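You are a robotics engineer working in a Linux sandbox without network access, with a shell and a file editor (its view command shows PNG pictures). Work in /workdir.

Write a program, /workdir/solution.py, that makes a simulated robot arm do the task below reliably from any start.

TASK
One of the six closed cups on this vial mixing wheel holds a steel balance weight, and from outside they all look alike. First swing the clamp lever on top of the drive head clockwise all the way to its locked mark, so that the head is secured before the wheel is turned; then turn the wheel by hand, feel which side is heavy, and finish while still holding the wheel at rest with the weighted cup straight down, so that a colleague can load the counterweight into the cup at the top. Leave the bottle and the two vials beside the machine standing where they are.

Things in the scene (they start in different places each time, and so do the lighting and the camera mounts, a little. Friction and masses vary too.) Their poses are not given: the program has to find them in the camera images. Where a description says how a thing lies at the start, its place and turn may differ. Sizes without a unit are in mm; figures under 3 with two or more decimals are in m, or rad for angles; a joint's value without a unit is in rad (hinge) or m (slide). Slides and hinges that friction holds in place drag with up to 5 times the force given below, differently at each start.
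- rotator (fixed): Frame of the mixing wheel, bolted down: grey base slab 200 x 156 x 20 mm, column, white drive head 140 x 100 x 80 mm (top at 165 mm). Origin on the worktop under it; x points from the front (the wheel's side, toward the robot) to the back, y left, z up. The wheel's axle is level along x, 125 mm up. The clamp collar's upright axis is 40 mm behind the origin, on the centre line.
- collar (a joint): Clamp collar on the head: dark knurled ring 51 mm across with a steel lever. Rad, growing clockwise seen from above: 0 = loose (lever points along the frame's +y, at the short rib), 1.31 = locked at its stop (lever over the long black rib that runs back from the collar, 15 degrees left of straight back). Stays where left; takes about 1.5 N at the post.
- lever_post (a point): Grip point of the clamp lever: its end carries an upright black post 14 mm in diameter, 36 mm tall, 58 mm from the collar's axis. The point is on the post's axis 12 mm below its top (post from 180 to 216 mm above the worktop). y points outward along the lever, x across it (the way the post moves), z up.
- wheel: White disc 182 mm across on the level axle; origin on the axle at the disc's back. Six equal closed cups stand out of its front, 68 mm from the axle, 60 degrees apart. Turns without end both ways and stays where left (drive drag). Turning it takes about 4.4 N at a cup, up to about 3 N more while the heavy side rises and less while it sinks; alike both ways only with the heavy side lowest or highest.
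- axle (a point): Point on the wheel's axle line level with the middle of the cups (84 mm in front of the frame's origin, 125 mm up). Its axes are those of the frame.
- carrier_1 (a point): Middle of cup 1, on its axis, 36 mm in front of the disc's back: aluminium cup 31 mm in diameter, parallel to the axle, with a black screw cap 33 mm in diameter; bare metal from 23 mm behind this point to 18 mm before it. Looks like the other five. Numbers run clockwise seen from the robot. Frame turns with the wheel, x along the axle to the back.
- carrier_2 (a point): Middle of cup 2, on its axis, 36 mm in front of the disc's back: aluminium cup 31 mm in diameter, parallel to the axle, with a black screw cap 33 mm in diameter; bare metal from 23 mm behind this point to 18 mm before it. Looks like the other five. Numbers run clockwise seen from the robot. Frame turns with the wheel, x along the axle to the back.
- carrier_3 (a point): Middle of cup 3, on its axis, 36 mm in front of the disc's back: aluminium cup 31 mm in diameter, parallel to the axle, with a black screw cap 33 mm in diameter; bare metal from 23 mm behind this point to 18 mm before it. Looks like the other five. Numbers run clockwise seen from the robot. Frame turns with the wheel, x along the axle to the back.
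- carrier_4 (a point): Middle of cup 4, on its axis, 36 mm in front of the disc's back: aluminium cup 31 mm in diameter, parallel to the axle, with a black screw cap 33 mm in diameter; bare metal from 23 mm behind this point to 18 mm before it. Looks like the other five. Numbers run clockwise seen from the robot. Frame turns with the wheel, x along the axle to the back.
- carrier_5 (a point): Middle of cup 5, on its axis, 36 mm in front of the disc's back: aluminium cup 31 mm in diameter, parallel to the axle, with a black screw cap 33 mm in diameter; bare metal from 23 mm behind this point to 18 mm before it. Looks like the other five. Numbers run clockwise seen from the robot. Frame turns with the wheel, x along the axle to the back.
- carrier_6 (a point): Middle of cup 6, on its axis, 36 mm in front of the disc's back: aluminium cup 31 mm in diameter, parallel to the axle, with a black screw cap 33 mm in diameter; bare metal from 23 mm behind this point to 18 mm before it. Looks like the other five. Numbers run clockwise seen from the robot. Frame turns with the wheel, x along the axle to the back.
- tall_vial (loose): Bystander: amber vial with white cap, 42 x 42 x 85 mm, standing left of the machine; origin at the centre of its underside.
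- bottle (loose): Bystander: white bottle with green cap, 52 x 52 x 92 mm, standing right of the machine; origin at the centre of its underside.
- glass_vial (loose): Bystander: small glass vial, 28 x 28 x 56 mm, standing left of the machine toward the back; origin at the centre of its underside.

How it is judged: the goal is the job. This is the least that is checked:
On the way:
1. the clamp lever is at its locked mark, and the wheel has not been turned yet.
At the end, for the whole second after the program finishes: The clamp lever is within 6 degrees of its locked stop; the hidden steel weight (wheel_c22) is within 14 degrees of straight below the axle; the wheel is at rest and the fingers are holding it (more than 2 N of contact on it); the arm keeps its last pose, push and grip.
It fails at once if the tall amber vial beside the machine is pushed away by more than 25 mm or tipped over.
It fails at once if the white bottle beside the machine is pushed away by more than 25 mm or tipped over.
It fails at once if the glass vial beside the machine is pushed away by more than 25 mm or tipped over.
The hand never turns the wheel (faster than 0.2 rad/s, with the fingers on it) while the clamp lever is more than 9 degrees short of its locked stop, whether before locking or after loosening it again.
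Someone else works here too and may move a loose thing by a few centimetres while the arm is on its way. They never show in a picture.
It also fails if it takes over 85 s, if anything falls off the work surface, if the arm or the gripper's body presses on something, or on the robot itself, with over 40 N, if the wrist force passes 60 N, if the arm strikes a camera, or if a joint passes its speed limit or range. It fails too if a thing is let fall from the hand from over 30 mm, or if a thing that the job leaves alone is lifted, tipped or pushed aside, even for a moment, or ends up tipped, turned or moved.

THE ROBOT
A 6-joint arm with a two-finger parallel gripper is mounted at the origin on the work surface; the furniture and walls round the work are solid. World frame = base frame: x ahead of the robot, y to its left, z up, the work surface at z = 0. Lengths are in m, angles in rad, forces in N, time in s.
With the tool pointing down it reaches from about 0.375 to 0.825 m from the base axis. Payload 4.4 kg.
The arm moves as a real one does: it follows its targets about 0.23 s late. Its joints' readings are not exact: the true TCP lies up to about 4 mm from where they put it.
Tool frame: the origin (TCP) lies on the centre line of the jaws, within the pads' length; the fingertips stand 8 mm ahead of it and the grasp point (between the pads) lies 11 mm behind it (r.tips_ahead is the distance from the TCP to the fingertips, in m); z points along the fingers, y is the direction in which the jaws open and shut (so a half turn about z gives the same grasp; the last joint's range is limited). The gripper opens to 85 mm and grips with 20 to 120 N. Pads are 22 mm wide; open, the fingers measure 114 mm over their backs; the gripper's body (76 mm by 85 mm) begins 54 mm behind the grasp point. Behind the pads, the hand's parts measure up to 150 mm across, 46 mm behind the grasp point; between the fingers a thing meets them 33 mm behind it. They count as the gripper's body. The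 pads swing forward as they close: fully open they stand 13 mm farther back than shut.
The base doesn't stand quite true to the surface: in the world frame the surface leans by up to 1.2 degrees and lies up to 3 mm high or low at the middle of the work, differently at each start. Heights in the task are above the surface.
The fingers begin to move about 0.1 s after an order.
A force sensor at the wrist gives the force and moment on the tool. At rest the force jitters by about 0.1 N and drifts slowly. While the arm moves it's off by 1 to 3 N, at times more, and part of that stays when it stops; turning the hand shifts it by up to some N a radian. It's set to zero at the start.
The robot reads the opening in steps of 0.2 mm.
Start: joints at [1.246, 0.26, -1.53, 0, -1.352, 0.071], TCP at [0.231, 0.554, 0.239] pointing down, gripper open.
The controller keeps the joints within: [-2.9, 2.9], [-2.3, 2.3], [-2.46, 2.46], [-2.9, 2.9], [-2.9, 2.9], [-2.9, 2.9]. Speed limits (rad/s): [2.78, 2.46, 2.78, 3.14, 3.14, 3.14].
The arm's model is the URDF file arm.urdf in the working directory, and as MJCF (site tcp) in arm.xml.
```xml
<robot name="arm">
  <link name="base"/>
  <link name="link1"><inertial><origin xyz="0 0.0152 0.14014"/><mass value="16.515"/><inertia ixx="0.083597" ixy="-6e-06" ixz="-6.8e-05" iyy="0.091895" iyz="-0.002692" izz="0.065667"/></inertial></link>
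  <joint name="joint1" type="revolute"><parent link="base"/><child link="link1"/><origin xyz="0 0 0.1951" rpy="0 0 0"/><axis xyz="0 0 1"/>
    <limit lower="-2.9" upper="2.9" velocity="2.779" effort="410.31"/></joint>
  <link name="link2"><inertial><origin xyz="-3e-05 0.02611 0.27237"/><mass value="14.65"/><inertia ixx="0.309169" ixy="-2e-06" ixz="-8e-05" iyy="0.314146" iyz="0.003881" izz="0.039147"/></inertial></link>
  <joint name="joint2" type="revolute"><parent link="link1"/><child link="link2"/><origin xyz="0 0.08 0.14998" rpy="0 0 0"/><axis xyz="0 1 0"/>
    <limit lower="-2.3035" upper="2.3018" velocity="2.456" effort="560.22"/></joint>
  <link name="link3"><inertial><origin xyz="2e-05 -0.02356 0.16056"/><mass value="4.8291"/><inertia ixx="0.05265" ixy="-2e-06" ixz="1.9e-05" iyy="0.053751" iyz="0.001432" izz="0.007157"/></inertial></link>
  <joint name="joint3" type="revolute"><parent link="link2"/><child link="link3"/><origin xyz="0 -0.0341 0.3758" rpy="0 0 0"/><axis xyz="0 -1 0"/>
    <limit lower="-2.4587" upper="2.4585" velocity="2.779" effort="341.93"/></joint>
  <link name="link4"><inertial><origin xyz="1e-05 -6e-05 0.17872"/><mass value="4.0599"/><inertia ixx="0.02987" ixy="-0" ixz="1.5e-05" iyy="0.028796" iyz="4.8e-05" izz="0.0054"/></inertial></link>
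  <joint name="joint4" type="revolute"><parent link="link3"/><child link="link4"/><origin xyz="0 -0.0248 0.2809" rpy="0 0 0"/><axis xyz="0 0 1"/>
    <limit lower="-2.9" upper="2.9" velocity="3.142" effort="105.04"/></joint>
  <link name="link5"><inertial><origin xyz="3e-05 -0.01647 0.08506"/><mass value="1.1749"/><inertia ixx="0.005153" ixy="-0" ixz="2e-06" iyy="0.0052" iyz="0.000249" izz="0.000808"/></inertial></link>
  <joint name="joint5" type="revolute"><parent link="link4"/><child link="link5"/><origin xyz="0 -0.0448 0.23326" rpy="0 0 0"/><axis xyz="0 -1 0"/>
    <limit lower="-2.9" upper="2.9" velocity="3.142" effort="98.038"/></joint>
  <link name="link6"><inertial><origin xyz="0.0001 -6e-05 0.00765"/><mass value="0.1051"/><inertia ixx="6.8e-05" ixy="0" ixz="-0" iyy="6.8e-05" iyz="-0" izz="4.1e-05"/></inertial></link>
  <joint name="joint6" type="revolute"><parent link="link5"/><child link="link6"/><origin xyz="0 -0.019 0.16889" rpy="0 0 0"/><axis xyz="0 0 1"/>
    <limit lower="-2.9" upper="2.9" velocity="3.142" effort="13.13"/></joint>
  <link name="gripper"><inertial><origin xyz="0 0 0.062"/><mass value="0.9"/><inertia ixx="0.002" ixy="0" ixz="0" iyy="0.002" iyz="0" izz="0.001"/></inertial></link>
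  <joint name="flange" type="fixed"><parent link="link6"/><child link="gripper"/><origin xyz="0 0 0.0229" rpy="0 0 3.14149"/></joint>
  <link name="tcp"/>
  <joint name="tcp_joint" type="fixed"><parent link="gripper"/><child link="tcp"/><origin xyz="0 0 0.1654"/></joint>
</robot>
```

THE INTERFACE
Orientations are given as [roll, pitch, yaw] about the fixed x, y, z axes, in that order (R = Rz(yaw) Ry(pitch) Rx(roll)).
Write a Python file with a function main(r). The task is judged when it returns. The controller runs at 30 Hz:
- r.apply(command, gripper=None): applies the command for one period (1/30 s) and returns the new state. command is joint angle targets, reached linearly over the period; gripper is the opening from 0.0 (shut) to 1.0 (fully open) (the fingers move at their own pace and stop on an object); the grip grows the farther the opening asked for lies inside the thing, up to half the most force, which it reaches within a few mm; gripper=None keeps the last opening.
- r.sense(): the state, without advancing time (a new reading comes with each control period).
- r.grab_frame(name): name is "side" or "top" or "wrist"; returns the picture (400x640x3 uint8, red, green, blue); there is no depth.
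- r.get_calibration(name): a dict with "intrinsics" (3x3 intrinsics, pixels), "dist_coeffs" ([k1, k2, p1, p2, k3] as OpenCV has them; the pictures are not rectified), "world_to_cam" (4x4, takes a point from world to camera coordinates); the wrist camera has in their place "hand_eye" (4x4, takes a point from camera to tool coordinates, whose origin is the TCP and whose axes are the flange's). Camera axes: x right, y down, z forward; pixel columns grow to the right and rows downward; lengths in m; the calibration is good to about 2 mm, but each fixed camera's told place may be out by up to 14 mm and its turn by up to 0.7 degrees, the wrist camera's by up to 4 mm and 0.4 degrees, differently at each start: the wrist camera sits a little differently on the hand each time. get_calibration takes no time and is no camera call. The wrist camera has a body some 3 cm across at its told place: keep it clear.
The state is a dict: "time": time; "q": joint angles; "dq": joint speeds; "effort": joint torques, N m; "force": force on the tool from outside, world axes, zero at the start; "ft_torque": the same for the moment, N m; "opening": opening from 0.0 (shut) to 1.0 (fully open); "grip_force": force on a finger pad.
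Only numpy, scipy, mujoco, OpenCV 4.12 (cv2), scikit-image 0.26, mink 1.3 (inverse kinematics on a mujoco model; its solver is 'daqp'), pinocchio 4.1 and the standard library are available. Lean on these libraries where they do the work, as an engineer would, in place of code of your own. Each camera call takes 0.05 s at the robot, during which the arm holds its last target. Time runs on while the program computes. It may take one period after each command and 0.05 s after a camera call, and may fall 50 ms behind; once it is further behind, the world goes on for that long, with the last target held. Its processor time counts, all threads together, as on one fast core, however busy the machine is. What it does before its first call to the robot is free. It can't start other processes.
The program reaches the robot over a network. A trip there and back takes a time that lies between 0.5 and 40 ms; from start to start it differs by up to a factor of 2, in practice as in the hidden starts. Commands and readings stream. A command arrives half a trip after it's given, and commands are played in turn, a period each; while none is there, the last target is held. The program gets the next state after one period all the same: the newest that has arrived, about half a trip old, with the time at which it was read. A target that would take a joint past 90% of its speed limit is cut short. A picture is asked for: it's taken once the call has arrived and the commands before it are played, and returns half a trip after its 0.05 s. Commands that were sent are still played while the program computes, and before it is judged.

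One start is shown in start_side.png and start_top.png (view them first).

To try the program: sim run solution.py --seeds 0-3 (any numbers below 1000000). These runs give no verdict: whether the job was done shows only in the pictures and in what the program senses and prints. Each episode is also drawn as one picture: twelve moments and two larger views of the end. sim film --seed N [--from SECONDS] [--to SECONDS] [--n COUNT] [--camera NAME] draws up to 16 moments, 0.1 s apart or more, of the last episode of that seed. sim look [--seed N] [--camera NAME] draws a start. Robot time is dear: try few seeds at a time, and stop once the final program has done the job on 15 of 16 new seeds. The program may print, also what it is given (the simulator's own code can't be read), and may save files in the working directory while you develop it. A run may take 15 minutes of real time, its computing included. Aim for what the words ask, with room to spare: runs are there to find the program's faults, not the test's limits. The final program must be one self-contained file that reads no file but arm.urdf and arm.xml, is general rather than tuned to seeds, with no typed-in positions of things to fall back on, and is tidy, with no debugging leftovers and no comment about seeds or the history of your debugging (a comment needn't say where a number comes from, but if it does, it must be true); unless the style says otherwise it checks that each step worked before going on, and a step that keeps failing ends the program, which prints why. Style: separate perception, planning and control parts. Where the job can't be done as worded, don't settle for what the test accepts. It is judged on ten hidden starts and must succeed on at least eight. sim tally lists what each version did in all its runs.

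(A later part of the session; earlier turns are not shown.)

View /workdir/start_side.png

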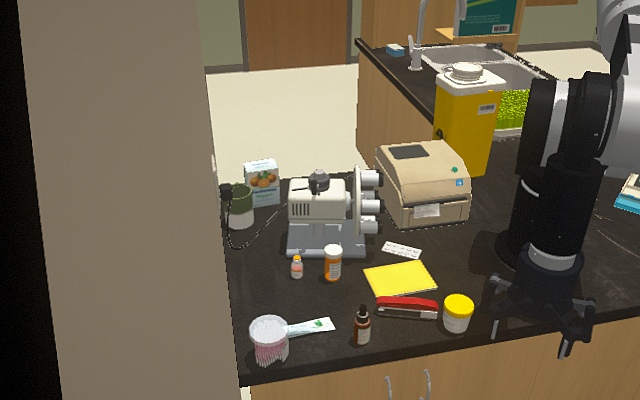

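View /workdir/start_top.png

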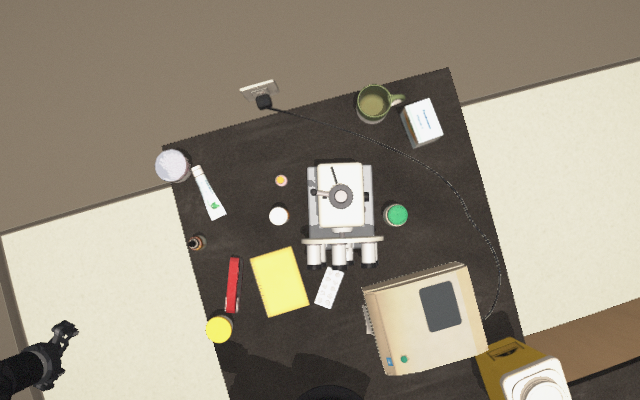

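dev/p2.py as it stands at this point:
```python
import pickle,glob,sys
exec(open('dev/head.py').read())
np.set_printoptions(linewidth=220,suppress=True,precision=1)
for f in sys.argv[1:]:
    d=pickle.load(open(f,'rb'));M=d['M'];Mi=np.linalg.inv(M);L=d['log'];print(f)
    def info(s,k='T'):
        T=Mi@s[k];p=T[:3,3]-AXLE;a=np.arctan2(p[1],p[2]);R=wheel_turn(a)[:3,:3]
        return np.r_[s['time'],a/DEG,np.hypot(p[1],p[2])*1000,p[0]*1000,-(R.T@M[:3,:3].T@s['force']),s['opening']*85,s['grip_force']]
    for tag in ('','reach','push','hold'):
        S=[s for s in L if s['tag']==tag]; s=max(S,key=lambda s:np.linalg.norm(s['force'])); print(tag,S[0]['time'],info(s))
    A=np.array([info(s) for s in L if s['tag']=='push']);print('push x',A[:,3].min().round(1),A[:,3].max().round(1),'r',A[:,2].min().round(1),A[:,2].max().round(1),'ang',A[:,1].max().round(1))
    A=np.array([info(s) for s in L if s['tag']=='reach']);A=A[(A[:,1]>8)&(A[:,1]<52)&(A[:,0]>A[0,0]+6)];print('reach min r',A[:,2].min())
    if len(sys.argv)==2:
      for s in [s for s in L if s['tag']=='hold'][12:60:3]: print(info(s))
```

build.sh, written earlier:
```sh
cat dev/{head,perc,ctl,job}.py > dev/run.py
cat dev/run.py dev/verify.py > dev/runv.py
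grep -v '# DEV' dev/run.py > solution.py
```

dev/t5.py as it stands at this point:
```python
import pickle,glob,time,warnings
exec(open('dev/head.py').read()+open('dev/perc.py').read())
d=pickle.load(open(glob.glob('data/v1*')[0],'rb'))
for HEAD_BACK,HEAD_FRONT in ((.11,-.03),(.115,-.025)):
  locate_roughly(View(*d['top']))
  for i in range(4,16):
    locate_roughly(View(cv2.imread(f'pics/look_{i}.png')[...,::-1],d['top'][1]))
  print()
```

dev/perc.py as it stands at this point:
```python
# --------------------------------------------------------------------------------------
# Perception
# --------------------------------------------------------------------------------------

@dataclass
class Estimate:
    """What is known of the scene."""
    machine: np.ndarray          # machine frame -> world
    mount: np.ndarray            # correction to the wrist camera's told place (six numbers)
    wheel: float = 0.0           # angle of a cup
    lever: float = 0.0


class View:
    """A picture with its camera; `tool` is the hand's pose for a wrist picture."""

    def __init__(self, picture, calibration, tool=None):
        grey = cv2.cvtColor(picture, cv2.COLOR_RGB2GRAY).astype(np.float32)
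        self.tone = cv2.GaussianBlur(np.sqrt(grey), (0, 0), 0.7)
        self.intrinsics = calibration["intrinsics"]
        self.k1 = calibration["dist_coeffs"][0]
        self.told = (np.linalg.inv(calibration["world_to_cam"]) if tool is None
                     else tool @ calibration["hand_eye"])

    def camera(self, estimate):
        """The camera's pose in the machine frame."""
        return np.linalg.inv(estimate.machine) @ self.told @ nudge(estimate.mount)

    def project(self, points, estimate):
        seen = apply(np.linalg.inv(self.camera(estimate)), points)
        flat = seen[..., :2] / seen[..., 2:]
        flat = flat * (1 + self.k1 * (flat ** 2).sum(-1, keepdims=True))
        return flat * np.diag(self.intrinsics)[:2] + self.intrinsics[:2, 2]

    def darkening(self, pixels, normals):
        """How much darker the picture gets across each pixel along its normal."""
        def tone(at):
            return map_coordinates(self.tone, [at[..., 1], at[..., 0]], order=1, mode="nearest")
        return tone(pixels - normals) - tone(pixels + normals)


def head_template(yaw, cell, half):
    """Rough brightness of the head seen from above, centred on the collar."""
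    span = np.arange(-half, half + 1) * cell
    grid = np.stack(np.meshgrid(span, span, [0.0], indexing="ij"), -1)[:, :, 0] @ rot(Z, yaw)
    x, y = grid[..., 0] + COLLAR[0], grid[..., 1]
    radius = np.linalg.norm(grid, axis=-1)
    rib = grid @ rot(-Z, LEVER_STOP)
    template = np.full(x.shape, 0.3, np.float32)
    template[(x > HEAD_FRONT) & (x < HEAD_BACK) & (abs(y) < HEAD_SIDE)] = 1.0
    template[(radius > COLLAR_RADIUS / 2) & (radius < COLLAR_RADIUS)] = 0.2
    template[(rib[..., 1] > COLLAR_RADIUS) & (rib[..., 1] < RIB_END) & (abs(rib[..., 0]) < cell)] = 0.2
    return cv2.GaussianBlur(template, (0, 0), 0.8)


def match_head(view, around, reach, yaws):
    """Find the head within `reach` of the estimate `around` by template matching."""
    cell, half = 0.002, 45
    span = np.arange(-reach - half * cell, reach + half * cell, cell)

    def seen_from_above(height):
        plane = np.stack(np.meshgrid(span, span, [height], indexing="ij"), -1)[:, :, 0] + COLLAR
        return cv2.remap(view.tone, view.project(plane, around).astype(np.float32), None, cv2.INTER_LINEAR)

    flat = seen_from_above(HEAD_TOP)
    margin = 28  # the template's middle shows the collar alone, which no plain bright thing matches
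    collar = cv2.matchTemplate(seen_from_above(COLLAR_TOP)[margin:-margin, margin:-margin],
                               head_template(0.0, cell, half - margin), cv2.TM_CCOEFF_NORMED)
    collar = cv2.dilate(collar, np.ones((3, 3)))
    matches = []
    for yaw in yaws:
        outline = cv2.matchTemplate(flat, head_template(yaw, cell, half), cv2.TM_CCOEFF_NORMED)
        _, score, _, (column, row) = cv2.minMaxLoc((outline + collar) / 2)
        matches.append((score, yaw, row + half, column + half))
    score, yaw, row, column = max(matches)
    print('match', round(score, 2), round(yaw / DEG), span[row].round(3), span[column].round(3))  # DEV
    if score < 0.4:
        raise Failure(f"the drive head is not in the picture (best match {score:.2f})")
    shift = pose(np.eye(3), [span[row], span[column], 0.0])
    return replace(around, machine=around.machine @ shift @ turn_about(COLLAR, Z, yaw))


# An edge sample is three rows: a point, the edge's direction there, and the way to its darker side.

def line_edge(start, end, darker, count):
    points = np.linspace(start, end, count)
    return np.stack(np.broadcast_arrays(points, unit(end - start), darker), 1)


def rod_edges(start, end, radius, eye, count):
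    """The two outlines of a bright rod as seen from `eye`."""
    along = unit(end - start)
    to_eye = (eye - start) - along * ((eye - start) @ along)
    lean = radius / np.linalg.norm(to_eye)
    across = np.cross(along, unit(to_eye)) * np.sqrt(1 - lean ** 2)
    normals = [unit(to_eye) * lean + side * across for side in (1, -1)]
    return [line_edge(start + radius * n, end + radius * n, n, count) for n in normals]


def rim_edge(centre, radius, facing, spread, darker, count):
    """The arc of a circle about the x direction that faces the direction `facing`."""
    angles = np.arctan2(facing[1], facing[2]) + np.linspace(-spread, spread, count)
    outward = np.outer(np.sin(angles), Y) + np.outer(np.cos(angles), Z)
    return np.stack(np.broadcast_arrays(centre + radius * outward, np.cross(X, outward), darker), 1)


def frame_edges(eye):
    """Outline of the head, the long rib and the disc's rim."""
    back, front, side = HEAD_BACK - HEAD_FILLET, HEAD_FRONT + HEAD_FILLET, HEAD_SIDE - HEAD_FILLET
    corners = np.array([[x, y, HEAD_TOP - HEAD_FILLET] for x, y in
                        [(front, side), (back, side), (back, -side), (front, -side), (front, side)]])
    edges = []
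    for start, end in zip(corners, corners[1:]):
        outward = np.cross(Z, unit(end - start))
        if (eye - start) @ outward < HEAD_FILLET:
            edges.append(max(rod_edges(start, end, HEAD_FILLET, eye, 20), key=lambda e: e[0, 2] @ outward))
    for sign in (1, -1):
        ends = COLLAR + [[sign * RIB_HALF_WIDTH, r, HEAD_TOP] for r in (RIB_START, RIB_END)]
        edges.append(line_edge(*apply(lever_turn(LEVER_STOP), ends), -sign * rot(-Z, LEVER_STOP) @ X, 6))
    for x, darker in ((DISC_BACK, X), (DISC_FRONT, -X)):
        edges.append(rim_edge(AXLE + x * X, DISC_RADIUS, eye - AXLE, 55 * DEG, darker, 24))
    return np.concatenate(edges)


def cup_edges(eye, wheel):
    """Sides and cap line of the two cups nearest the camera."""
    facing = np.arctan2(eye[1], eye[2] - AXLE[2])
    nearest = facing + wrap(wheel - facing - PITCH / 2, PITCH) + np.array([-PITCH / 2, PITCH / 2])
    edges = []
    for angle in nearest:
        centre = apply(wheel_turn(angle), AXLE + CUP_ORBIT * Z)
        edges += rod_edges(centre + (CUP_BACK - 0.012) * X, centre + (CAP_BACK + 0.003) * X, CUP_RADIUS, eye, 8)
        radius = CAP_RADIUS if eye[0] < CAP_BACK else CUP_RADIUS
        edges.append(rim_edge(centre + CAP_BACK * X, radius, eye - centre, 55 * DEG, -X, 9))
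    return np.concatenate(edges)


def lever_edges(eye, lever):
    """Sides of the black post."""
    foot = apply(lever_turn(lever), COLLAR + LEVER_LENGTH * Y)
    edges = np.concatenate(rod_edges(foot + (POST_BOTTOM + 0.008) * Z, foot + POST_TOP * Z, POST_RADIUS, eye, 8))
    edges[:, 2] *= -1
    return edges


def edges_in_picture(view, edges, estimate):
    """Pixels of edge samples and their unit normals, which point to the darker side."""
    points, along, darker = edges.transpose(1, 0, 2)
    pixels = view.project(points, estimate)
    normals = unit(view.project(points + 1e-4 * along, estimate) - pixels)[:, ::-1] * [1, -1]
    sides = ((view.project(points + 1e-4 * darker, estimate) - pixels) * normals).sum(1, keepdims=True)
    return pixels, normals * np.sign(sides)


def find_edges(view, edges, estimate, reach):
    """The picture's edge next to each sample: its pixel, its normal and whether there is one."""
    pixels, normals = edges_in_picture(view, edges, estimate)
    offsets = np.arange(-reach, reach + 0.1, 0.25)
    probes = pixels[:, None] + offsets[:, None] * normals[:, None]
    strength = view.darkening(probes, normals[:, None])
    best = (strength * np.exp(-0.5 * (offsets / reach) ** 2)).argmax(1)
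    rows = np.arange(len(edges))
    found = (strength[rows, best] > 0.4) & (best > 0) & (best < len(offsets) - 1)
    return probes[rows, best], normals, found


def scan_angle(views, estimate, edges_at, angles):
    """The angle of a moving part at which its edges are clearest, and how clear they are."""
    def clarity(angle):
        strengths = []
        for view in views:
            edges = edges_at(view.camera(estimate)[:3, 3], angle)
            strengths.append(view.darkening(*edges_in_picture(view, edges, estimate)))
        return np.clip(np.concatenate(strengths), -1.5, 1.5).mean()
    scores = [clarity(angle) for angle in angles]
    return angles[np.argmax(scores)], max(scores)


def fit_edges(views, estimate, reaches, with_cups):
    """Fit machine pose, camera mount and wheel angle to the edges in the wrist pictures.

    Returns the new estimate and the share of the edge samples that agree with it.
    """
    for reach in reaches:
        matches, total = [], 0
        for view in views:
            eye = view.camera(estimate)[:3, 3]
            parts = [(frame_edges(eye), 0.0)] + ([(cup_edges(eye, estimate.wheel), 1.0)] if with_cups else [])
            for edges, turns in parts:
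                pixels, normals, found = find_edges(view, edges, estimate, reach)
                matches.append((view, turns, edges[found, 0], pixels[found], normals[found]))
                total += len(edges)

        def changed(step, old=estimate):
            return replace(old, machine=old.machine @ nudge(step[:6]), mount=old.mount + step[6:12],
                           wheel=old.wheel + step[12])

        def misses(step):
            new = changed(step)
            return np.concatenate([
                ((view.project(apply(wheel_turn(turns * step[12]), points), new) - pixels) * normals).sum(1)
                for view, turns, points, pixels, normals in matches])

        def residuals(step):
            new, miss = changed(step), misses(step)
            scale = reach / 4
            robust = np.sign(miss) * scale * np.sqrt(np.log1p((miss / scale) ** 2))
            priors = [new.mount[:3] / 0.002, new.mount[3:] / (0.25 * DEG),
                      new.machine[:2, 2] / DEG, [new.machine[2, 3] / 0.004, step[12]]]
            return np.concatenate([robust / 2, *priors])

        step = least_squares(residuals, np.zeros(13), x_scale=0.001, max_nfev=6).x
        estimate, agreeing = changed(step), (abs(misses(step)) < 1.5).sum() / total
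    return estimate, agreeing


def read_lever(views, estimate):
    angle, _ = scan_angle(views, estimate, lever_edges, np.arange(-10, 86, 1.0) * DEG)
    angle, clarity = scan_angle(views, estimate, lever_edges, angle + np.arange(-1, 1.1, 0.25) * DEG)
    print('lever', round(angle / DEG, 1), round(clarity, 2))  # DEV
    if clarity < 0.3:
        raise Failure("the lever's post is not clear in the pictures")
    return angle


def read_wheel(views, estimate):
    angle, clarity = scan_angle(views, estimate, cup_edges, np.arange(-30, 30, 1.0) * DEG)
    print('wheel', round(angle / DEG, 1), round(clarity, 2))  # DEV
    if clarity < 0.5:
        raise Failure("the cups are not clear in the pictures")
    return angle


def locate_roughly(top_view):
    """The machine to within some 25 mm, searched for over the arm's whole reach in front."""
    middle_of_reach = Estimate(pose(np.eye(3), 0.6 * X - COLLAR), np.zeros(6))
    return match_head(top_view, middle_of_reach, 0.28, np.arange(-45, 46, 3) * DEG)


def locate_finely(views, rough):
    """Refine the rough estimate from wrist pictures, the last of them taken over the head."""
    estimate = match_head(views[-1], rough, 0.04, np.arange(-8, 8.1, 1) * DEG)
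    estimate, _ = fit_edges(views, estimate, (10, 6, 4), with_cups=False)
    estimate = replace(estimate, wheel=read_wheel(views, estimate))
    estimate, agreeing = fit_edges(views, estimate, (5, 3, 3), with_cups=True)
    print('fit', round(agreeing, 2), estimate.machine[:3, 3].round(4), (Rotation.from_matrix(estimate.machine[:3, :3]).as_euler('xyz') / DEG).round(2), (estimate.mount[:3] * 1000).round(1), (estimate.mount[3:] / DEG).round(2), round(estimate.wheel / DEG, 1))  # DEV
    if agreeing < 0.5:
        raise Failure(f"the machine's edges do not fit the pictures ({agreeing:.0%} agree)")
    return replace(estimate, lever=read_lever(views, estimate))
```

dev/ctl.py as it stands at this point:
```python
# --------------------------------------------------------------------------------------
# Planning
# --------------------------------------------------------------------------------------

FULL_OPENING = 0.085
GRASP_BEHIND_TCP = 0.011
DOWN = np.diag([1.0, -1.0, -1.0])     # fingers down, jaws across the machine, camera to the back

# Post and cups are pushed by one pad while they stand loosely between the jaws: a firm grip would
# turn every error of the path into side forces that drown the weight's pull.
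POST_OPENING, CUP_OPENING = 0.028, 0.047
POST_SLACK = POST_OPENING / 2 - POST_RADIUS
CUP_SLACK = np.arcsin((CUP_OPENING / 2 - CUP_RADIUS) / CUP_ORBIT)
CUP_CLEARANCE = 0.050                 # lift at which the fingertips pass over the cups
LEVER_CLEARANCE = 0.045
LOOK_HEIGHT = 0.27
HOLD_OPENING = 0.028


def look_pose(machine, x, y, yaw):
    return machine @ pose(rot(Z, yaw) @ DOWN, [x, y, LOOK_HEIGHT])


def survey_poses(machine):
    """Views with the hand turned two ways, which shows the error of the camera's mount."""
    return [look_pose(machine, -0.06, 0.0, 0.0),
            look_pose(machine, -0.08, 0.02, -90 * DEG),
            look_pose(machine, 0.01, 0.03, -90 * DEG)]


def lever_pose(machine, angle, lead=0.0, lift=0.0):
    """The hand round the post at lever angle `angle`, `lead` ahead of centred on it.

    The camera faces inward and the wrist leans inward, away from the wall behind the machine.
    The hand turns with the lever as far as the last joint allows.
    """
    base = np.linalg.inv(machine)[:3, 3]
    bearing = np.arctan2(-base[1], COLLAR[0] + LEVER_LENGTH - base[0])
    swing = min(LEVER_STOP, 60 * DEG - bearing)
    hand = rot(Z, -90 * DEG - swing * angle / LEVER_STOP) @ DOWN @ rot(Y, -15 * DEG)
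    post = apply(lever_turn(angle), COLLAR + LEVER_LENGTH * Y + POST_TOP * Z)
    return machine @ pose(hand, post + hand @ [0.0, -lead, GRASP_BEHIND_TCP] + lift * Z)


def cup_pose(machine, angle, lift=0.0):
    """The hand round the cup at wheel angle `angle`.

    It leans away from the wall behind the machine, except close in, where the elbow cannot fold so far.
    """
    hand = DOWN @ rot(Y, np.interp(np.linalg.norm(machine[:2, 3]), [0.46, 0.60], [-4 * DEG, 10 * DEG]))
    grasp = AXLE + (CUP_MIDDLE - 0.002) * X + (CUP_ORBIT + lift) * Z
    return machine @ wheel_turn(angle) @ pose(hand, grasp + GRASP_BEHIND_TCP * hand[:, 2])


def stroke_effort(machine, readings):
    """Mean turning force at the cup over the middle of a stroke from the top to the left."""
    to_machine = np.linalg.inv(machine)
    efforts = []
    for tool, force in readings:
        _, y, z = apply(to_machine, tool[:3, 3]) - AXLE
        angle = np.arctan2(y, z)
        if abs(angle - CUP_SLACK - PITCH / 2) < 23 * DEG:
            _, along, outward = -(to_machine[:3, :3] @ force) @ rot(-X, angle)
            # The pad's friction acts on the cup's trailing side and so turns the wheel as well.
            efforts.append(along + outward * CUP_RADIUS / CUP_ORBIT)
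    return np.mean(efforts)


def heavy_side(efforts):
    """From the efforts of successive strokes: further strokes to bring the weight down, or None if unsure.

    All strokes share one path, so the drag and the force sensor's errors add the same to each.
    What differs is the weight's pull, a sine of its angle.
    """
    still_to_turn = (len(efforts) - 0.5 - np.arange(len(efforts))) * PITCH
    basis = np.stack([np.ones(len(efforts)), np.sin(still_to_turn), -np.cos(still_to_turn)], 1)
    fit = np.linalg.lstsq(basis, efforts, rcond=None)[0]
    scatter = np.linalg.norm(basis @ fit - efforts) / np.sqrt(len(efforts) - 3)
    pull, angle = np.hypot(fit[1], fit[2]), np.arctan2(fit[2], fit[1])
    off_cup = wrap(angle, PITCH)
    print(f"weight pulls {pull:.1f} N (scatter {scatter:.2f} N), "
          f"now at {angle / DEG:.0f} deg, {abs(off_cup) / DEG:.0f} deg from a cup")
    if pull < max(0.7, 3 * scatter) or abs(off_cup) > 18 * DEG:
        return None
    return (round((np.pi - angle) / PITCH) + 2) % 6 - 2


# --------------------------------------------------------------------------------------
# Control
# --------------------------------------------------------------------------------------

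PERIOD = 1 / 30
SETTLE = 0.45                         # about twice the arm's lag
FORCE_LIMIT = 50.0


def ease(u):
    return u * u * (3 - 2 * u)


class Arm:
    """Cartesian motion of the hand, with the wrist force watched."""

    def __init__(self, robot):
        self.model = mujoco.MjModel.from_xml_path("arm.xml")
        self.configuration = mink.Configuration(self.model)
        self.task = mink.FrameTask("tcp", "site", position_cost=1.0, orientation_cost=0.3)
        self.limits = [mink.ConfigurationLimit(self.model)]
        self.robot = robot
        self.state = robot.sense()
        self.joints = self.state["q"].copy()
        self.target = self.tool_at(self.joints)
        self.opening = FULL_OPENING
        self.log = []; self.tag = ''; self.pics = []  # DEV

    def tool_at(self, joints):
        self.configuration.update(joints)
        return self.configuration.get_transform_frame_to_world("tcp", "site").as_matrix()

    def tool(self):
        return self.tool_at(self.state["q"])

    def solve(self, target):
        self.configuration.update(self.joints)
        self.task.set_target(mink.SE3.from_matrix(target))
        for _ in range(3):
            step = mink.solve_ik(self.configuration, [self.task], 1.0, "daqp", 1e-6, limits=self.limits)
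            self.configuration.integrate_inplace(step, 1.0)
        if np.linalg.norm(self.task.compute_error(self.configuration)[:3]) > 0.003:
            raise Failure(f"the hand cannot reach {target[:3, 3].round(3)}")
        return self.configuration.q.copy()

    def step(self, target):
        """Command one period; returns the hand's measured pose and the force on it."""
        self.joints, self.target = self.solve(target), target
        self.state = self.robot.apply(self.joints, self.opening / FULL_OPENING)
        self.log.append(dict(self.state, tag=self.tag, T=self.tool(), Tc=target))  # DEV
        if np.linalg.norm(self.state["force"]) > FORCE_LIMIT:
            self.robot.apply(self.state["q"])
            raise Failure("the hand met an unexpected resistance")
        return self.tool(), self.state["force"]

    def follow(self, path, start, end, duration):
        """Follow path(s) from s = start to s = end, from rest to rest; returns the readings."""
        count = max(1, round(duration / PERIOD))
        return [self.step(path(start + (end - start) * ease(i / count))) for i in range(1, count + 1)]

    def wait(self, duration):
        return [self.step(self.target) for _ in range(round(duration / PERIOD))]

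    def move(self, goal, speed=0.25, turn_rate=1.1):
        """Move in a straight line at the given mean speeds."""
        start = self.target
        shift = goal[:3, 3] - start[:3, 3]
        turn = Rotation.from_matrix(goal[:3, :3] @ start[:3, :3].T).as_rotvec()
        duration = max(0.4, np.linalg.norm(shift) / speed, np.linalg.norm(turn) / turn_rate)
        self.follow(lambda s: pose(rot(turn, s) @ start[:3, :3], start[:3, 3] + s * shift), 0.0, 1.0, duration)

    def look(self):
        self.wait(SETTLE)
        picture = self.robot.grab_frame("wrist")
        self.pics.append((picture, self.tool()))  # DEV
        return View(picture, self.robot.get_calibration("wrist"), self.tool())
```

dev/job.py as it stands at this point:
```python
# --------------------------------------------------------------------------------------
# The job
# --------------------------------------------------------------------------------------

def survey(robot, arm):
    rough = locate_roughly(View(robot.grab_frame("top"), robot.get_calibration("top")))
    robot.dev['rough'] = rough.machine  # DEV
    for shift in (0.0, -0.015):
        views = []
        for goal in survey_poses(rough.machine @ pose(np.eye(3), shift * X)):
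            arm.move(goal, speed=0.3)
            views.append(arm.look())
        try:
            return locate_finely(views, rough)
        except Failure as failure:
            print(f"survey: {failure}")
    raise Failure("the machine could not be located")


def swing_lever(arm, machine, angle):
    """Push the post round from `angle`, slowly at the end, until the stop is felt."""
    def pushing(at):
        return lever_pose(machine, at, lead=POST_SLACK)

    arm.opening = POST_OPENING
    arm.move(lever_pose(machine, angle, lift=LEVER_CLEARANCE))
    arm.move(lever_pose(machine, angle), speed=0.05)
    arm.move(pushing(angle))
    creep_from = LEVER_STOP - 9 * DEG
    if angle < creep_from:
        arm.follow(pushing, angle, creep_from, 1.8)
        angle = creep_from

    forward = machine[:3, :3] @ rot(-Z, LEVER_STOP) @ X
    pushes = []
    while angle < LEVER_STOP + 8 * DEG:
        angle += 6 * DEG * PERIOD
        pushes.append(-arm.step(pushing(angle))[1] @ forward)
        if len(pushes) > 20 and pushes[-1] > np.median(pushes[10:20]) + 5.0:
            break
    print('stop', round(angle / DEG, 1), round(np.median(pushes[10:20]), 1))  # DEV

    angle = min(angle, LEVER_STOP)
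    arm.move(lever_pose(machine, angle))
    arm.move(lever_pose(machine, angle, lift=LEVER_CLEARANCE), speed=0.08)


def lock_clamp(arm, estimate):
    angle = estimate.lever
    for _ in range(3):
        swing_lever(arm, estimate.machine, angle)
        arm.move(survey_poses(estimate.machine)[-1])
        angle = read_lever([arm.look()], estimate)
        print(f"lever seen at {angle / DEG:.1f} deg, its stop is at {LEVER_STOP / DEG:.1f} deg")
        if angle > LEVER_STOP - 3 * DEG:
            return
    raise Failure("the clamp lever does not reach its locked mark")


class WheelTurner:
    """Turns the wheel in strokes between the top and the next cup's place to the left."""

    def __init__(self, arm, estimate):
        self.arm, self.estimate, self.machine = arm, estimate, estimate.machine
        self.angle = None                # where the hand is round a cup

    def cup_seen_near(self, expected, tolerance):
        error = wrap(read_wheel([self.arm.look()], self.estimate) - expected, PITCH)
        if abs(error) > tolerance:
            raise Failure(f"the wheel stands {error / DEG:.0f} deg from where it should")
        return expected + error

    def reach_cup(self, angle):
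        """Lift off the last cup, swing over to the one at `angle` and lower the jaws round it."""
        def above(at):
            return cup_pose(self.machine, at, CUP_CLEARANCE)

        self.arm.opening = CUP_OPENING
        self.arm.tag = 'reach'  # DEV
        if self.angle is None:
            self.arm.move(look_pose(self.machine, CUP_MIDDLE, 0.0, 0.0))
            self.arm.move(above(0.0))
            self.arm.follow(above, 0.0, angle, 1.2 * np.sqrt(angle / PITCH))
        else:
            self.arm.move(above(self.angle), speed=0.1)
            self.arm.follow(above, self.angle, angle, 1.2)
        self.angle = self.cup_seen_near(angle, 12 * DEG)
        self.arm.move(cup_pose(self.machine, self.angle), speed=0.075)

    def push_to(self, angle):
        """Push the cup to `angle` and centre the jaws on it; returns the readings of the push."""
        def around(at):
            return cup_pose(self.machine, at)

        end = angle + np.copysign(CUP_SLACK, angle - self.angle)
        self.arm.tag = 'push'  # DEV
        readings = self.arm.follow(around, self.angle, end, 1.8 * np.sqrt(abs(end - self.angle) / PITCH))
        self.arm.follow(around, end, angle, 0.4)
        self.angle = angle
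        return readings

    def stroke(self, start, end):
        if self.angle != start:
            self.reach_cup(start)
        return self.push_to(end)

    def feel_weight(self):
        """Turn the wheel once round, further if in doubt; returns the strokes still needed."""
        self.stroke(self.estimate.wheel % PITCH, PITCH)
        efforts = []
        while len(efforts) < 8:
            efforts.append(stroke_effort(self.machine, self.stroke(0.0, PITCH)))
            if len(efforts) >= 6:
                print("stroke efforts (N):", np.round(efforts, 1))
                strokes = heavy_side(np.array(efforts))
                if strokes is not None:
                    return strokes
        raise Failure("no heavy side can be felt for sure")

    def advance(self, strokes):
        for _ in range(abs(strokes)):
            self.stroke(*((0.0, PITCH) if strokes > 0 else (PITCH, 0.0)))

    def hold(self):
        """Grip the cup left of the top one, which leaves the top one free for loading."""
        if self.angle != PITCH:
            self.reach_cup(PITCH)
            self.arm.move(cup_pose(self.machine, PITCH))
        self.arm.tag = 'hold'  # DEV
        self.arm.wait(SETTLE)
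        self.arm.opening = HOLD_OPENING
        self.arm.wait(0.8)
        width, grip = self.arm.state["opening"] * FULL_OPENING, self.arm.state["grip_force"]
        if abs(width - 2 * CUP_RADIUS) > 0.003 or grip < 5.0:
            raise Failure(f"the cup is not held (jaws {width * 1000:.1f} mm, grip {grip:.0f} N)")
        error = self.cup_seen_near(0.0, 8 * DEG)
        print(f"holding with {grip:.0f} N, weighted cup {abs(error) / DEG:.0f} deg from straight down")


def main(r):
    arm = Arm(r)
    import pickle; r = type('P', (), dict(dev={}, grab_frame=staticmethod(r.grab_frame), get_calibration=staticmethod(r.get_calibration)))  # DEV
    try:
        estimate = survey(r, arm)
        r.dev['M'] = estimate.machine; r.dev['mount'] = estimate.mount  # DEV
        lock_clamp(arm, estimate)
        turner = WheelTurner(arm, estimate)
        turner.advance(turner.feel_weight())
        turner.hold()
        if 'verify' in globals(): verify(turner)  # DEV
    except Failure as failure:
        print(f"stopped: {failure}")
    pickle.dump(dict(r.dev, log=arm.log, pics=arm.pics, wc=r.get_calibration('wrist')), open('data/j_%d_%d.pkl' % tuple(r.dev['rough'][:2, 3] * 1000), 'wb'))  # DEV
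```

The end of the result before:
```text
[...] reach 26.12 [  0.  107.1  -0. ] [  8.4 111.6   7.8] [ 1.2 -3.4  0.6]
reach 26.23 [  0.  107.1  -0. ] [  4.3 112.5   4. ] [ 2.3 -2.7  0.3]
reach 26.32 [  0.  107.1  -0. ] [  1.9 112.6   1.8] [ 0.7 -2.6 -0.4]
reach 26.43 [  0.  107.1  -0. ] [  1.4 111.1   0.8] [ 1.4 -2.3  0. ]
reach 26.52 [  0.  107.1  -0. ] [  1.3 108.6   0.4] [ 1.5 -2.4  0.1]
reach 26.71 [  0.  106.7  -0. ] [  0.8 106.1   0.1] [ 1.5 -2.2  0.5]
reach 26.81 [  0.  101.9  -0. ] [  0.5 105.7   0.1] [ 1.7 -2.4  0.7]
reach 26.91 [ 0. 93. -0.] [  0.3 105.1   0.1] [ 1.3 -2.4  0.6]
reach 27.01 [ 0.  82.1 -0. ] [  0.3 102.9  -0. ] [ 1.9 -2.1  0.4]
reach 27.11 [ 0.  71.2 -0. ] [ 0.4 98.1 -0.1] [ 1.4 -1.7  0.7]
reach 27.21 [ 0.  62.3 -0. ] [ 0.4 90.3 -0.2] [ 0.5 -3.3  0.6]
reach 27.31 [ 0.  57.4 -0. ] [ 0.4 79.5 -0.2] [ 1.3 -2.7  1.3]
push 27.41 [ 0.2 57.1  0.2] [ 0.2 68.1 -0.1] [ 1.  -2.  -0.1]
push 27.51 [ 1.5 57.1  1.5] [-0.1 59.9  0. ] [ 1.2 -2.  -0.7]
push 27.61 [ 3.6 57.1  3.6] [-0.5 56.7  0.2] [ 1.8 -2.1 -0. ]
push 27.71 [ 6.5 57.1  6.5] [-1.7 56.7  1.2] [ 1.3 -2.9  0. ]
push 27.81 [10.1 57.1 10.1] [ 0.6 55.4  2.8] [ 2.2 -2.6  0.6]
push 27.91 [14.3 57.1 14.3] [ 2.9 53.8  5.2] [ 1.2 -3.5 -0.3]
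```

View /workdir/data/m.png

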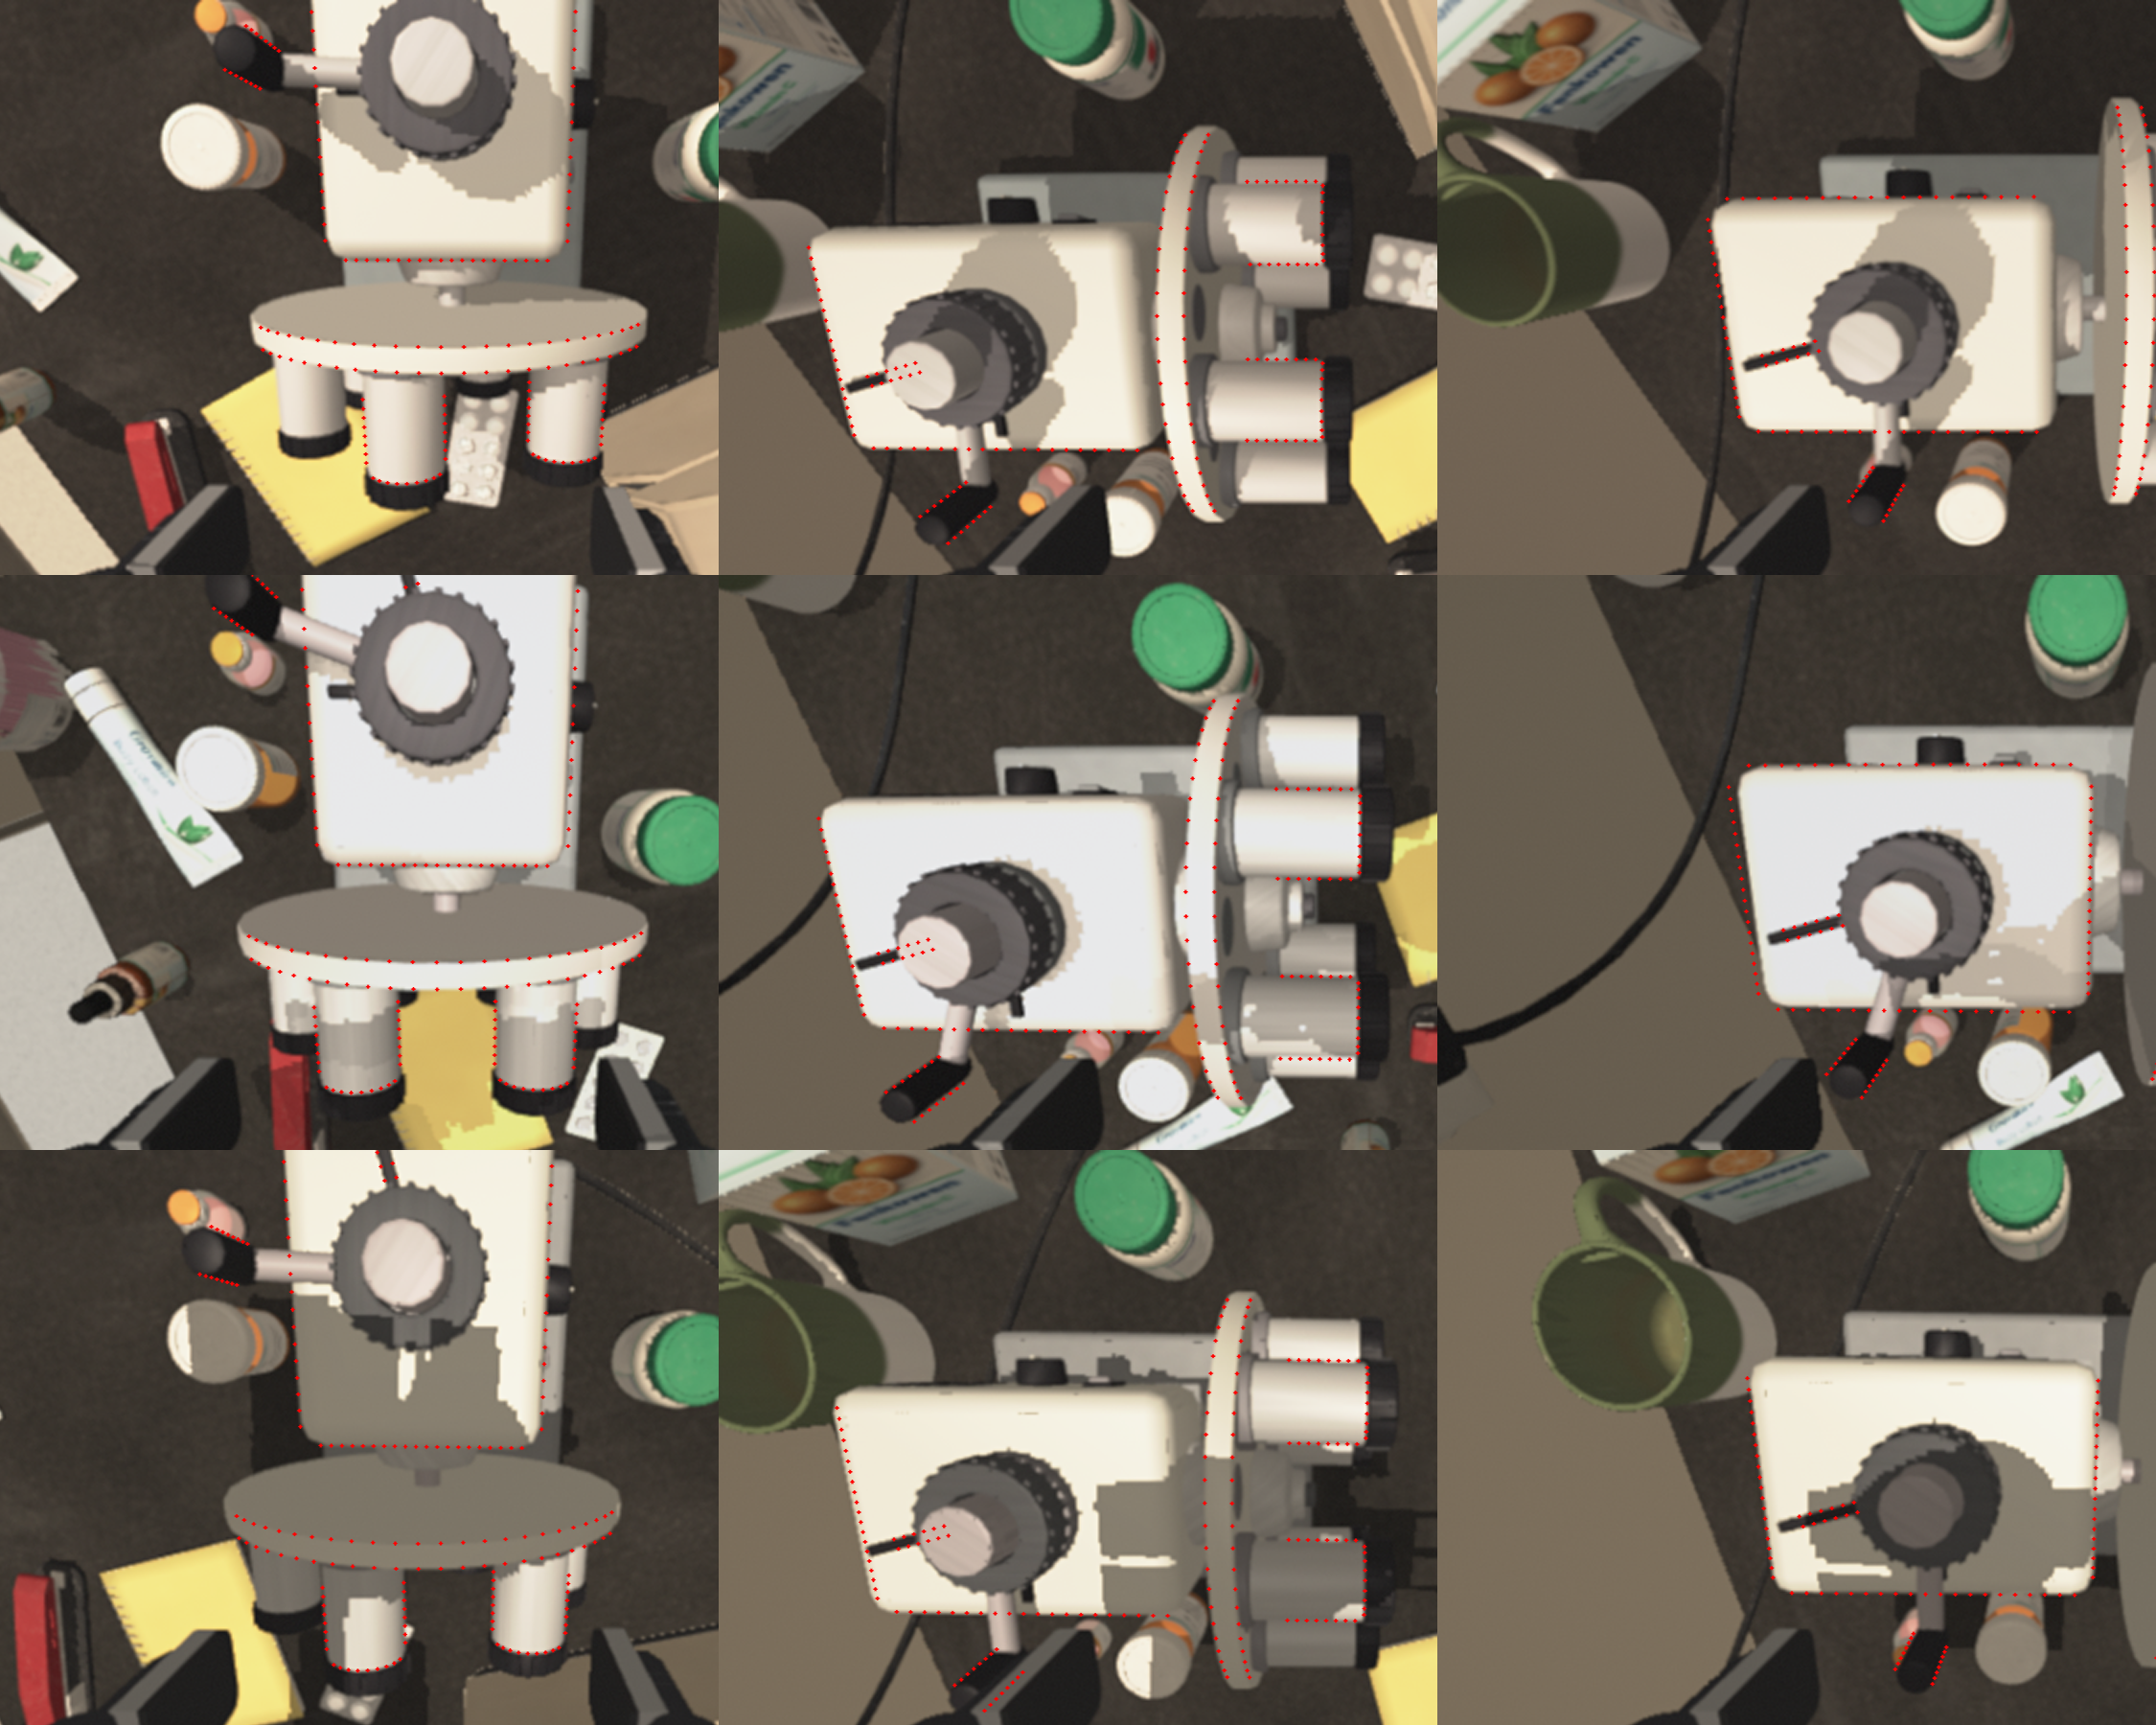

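```bash
cd /workdir; python - <<'E'
def sub(f,*pairs):
    s=open(f).read()
    for a,b in pairs:
        assert a in s,a
        s=s.replace(a,b)
    open(f,'w').write(s)
sub('dev/perc.py',("clarity < 0.5","clarity < 0.35"))
sub('dev/ctl.py',
("CUP_SLACK = np.arcsin((CUP_OPENING / 2 - CUP_RADIUS) / CUP_ORBIT)","CUP_SLACK = CUP_OPENING / 2 - CUP_RADIUS"),
("HOLD_OPENING = 0.028\n",""),
("def cup_pose(machine, angle, lift=0.0):","def cup_pose(machine, angle, lead=0.0, lift=0.0):"),
("at wheel angle `angle`.\n","at wheel angle `angle`, `lead` ahead of centred on it.\n"),
("* X + (CUP_ORBIT + lift) * Z","* X + lead * Y + (CUP_ORBIT + lift) * Z"),
("""        angle = np.arctan2(y, z)
        if abs(angle - CUP_SLACK - PITCH / 2) < 23 * DEG:""","""        angle = np.arctan2(y, z) - np.arcsin(CUP_SLACK / np.hypot(y, z))
        if abs(angle - PITCH / 2) < 24 * DEG:"""),
("""        self.pics.append((picture, self.tool()))  # DEV
        return View(picture, self.robot.get_calibration("wrist"), self.tool())
""","""        tool = self.tool_at((self.state["q"] + self.robot.sense()["q"]) / 2)
        self.pics.append((picture, tool))  # DEV
        return View(picture, self.robot.get_calibration("wrist"), tool)

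    def grip_gently(self, width):
        \"\"\"Close on a thing of the given width, slowly at the end, until both pads press on it.\"\"\"
        self.opening = width + 0.003
        self.wait(SETTLE)
        while self.state["grip_force"] < 10.0 and self.opening > width - 0.005:
            self.opening -= 0.003 * PERIOD
            self.step(self.target)
        self.wait(SETTLE)
"""))
sub('dev/job.py',
("cup_pose(self.machine, at, CUP_CLEARANCE)","cup_pose(self.machine, at, lift=CUP_CLEARANCE)"),
("""        def around(at):
            return cup_pose(self.machine, at)

        end = angle + np.copysign(CUP_SLACK, angle - self.angle)
""","""        def pushing(at):
            return cup_pose(self.machine, at, lead=np.copysign(CUP_SLACK, angle - self.angle))

"""),
("""        readings = self.arm.follow(around, self.angle, end, 1.8 * np.sqrt(abs(end - self.angle) / PITCH))
        self.arm.follow(around, end, angle, 0.4)
""","""        self.arm.move(pushing(self.angle))
        readings = self.arm.follow(pushing, self.angle, angle, 1.7 * np.sqrt(abs(angle - self.angle) / PITCH))
        self.arm.move(cup_pose(self.machine, angle))
"""),
("""        self.arm.wait(SETTLE)
        self.arm.opening = HOLD_OPENING
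        self.arm.wait(0.8)
""","""        self.arm.grip_gently(2 * CUP_RADIUS)
"""),
("while len(efforts) < 8:","while len(efforts) < 8:"))
sub('dev/ctl.py',("max(0.4, np","max(0.3, np"))
E
bash dev/build.sh; rm data/j_*; sim run dev/run.py --seeds 0,4,9 | grep -v '^    wheel'; python dev/p2.py data/j_*
```

```text
seed 0: ran (64.84 s, 0.54 s of it while the program computed)
  peaks (forces smoothed over 0.04 s; joint_speed as a share of its limit): {'wrist_N': 15.61, 'joint_speed': 0.52}
  printed:
    match 0.8 -15 0.034 0.002
    match 0.73 4 -0.006 -0.004
    fit 0.69 [0.5875 0.0075 0.0038] [  0.34   0.03 -12.19] [-1.3 -2.   0.5] [ 0.19 -0.01  0.14] 16.5
    lever 17.0 1.3
    stop 77.9 -2.8
    lever 75.2 1.48
    lever seen at 75.2 deg, its stop is at 75.1 deg
    stroke efforts (N): [ 9.3  6.6  4.7  6.2  9.5 11.4]
    weight pulls 3.2 N (scatter 0.27 N), now at -61 deg, 1 deg from a cup
    holding with 18 N, weighted cup 1 deg from straight down
seed 4: ran (64.48 s, 0.53 s of it while the program computed)
  peaks (forces smoothed over 0.04 s; joint_speed as a share of its limit): {'wrist_N': 18.01, 'joint_speed': 0.52}
  printed:
    match 0.77 -12 -0.008 -0.058
    match 0.7 4 0.014 -0.006
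    fit 0.78 [ 0.5641 -0.0583  0.0006] [ -0.35   0.56 -10.58] [-0.2  0.2  0.3] [ 0.01 -0.11  0.12] -28.8
    lever 12.3 1.24
    stop 77.7 4.3
    lever 75.2 1.29
    lever seen at 75.2 deg, its stop is at 75.1 deg
    stroke efforts (N): [-1.8 -0.4  2.7  4.6  3.1 -0. ]
    weight pulls 3.2 N (scatter 0.03 N), now at 56 deg, 4 deg from a cup
    holding with 20 N, weighted cup 0 deg from straight down
seed 9: ran (65.0 s, 0.53 s of it while the program computed)
  peaks (forces smoothed over 0.04 s; joint_speed as a share of its limit): {'wrist_N': 21.52, 'joint_speed': 0.52}
  printed:
    match 0.76 6 0.016 0.068
    match 0.73 3 -0.018 -0.01
    fit 0.73 [5.609e-01 5.220e-02 1.000e-04] [-0.57  0.69  6.98] [-1.4 -0.3  0. ] [-0.03 -0.23  0.04] 16.2
    lever 14.7 0.89
    stop 77.3 9.9
    lever 75.2 1.0
    lever seen at 75.2 deg, its stop is at 75.1 deg
    stroke efforts (N): [7.7 4.3 2.5 4.  7.4 9.1]
    weight pulls 3.3 N (scatter 0.05 N), now at -63 deg, 3 deg from a cup
    holding with 19 N, weighted cup 0 deg from straight down
seed 0 drawn, picture: /workdir/pics/film_10_0.png
seed 4 drawn, picture: /workdir/pics/film_10_4.png
seed 9 drawn, picture: /workdir/pics/film_10_9.png
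3 run
data/j_552_-49.pkl
 0.1833 [ 11.6   6.7  81.  102.2  -7.7 -19.6  -2.9  28.1   6.5]
reach 13.6917 [ 14.1  11.1 146.1   2.6  -3.5  -5.5  -0.6  46.9   0. ]
push 17.5083 [ 38.7  29.1  55.5 -85.7  -7.1   8.1  -6.6  46.9   4.8]
hold 60.275 [ 62.8  60.5  58.6 -84.6   2.9  -9.4 -14.4  30.2  19.6]
push x -87.4 -82.9 r 53.4 69.7 ang 72.8
reach min r 104.87000215136521
data/j_576_63.pkl
 0.1917 [ 11.2   7.6  80.3 105.    3.3 -23.8   0.6  28.1   9.6]
reach 13.4083 [ 53.9  40.2 107.8 -87.7   2.8   2.2  -2.2  46.9   0. ]
push 16.9833 [ 48.9  24.6  59.7 -82.5  -2.   14.4 -10.4  46.9   5.5]
hold 60.8083 [ 61.   60.   53.8 -85.6  -1.6   6.8  -8.2  34.3   3.1]
push x -89.9 -81.2 r 53.1 69.5 ang 72.4
reach min r 105.20194241096746
data/j_595_12.pkl
 0.1917 [ 8.4 32.6 95.  80.9  6.   7.1  9.1 28.1  2.2]
reach 13.4333 [ 13.8  11.2 146.3   5.5  -1.3   9.4   1.   46.9   0. ]
push 17.0167 [ 49.   34.1  56.4 -85.1  -3.3  17.   -8.3  46.9   5.3]
hold 60.675 [ 62.6  61.2  55.2 -84.   -1.8   8.2  -9.7  30.5  17.9]
push x -86.2 -82.3 r 54.4 69.5 ang 72.7
reach min r 104.41370676638589
```

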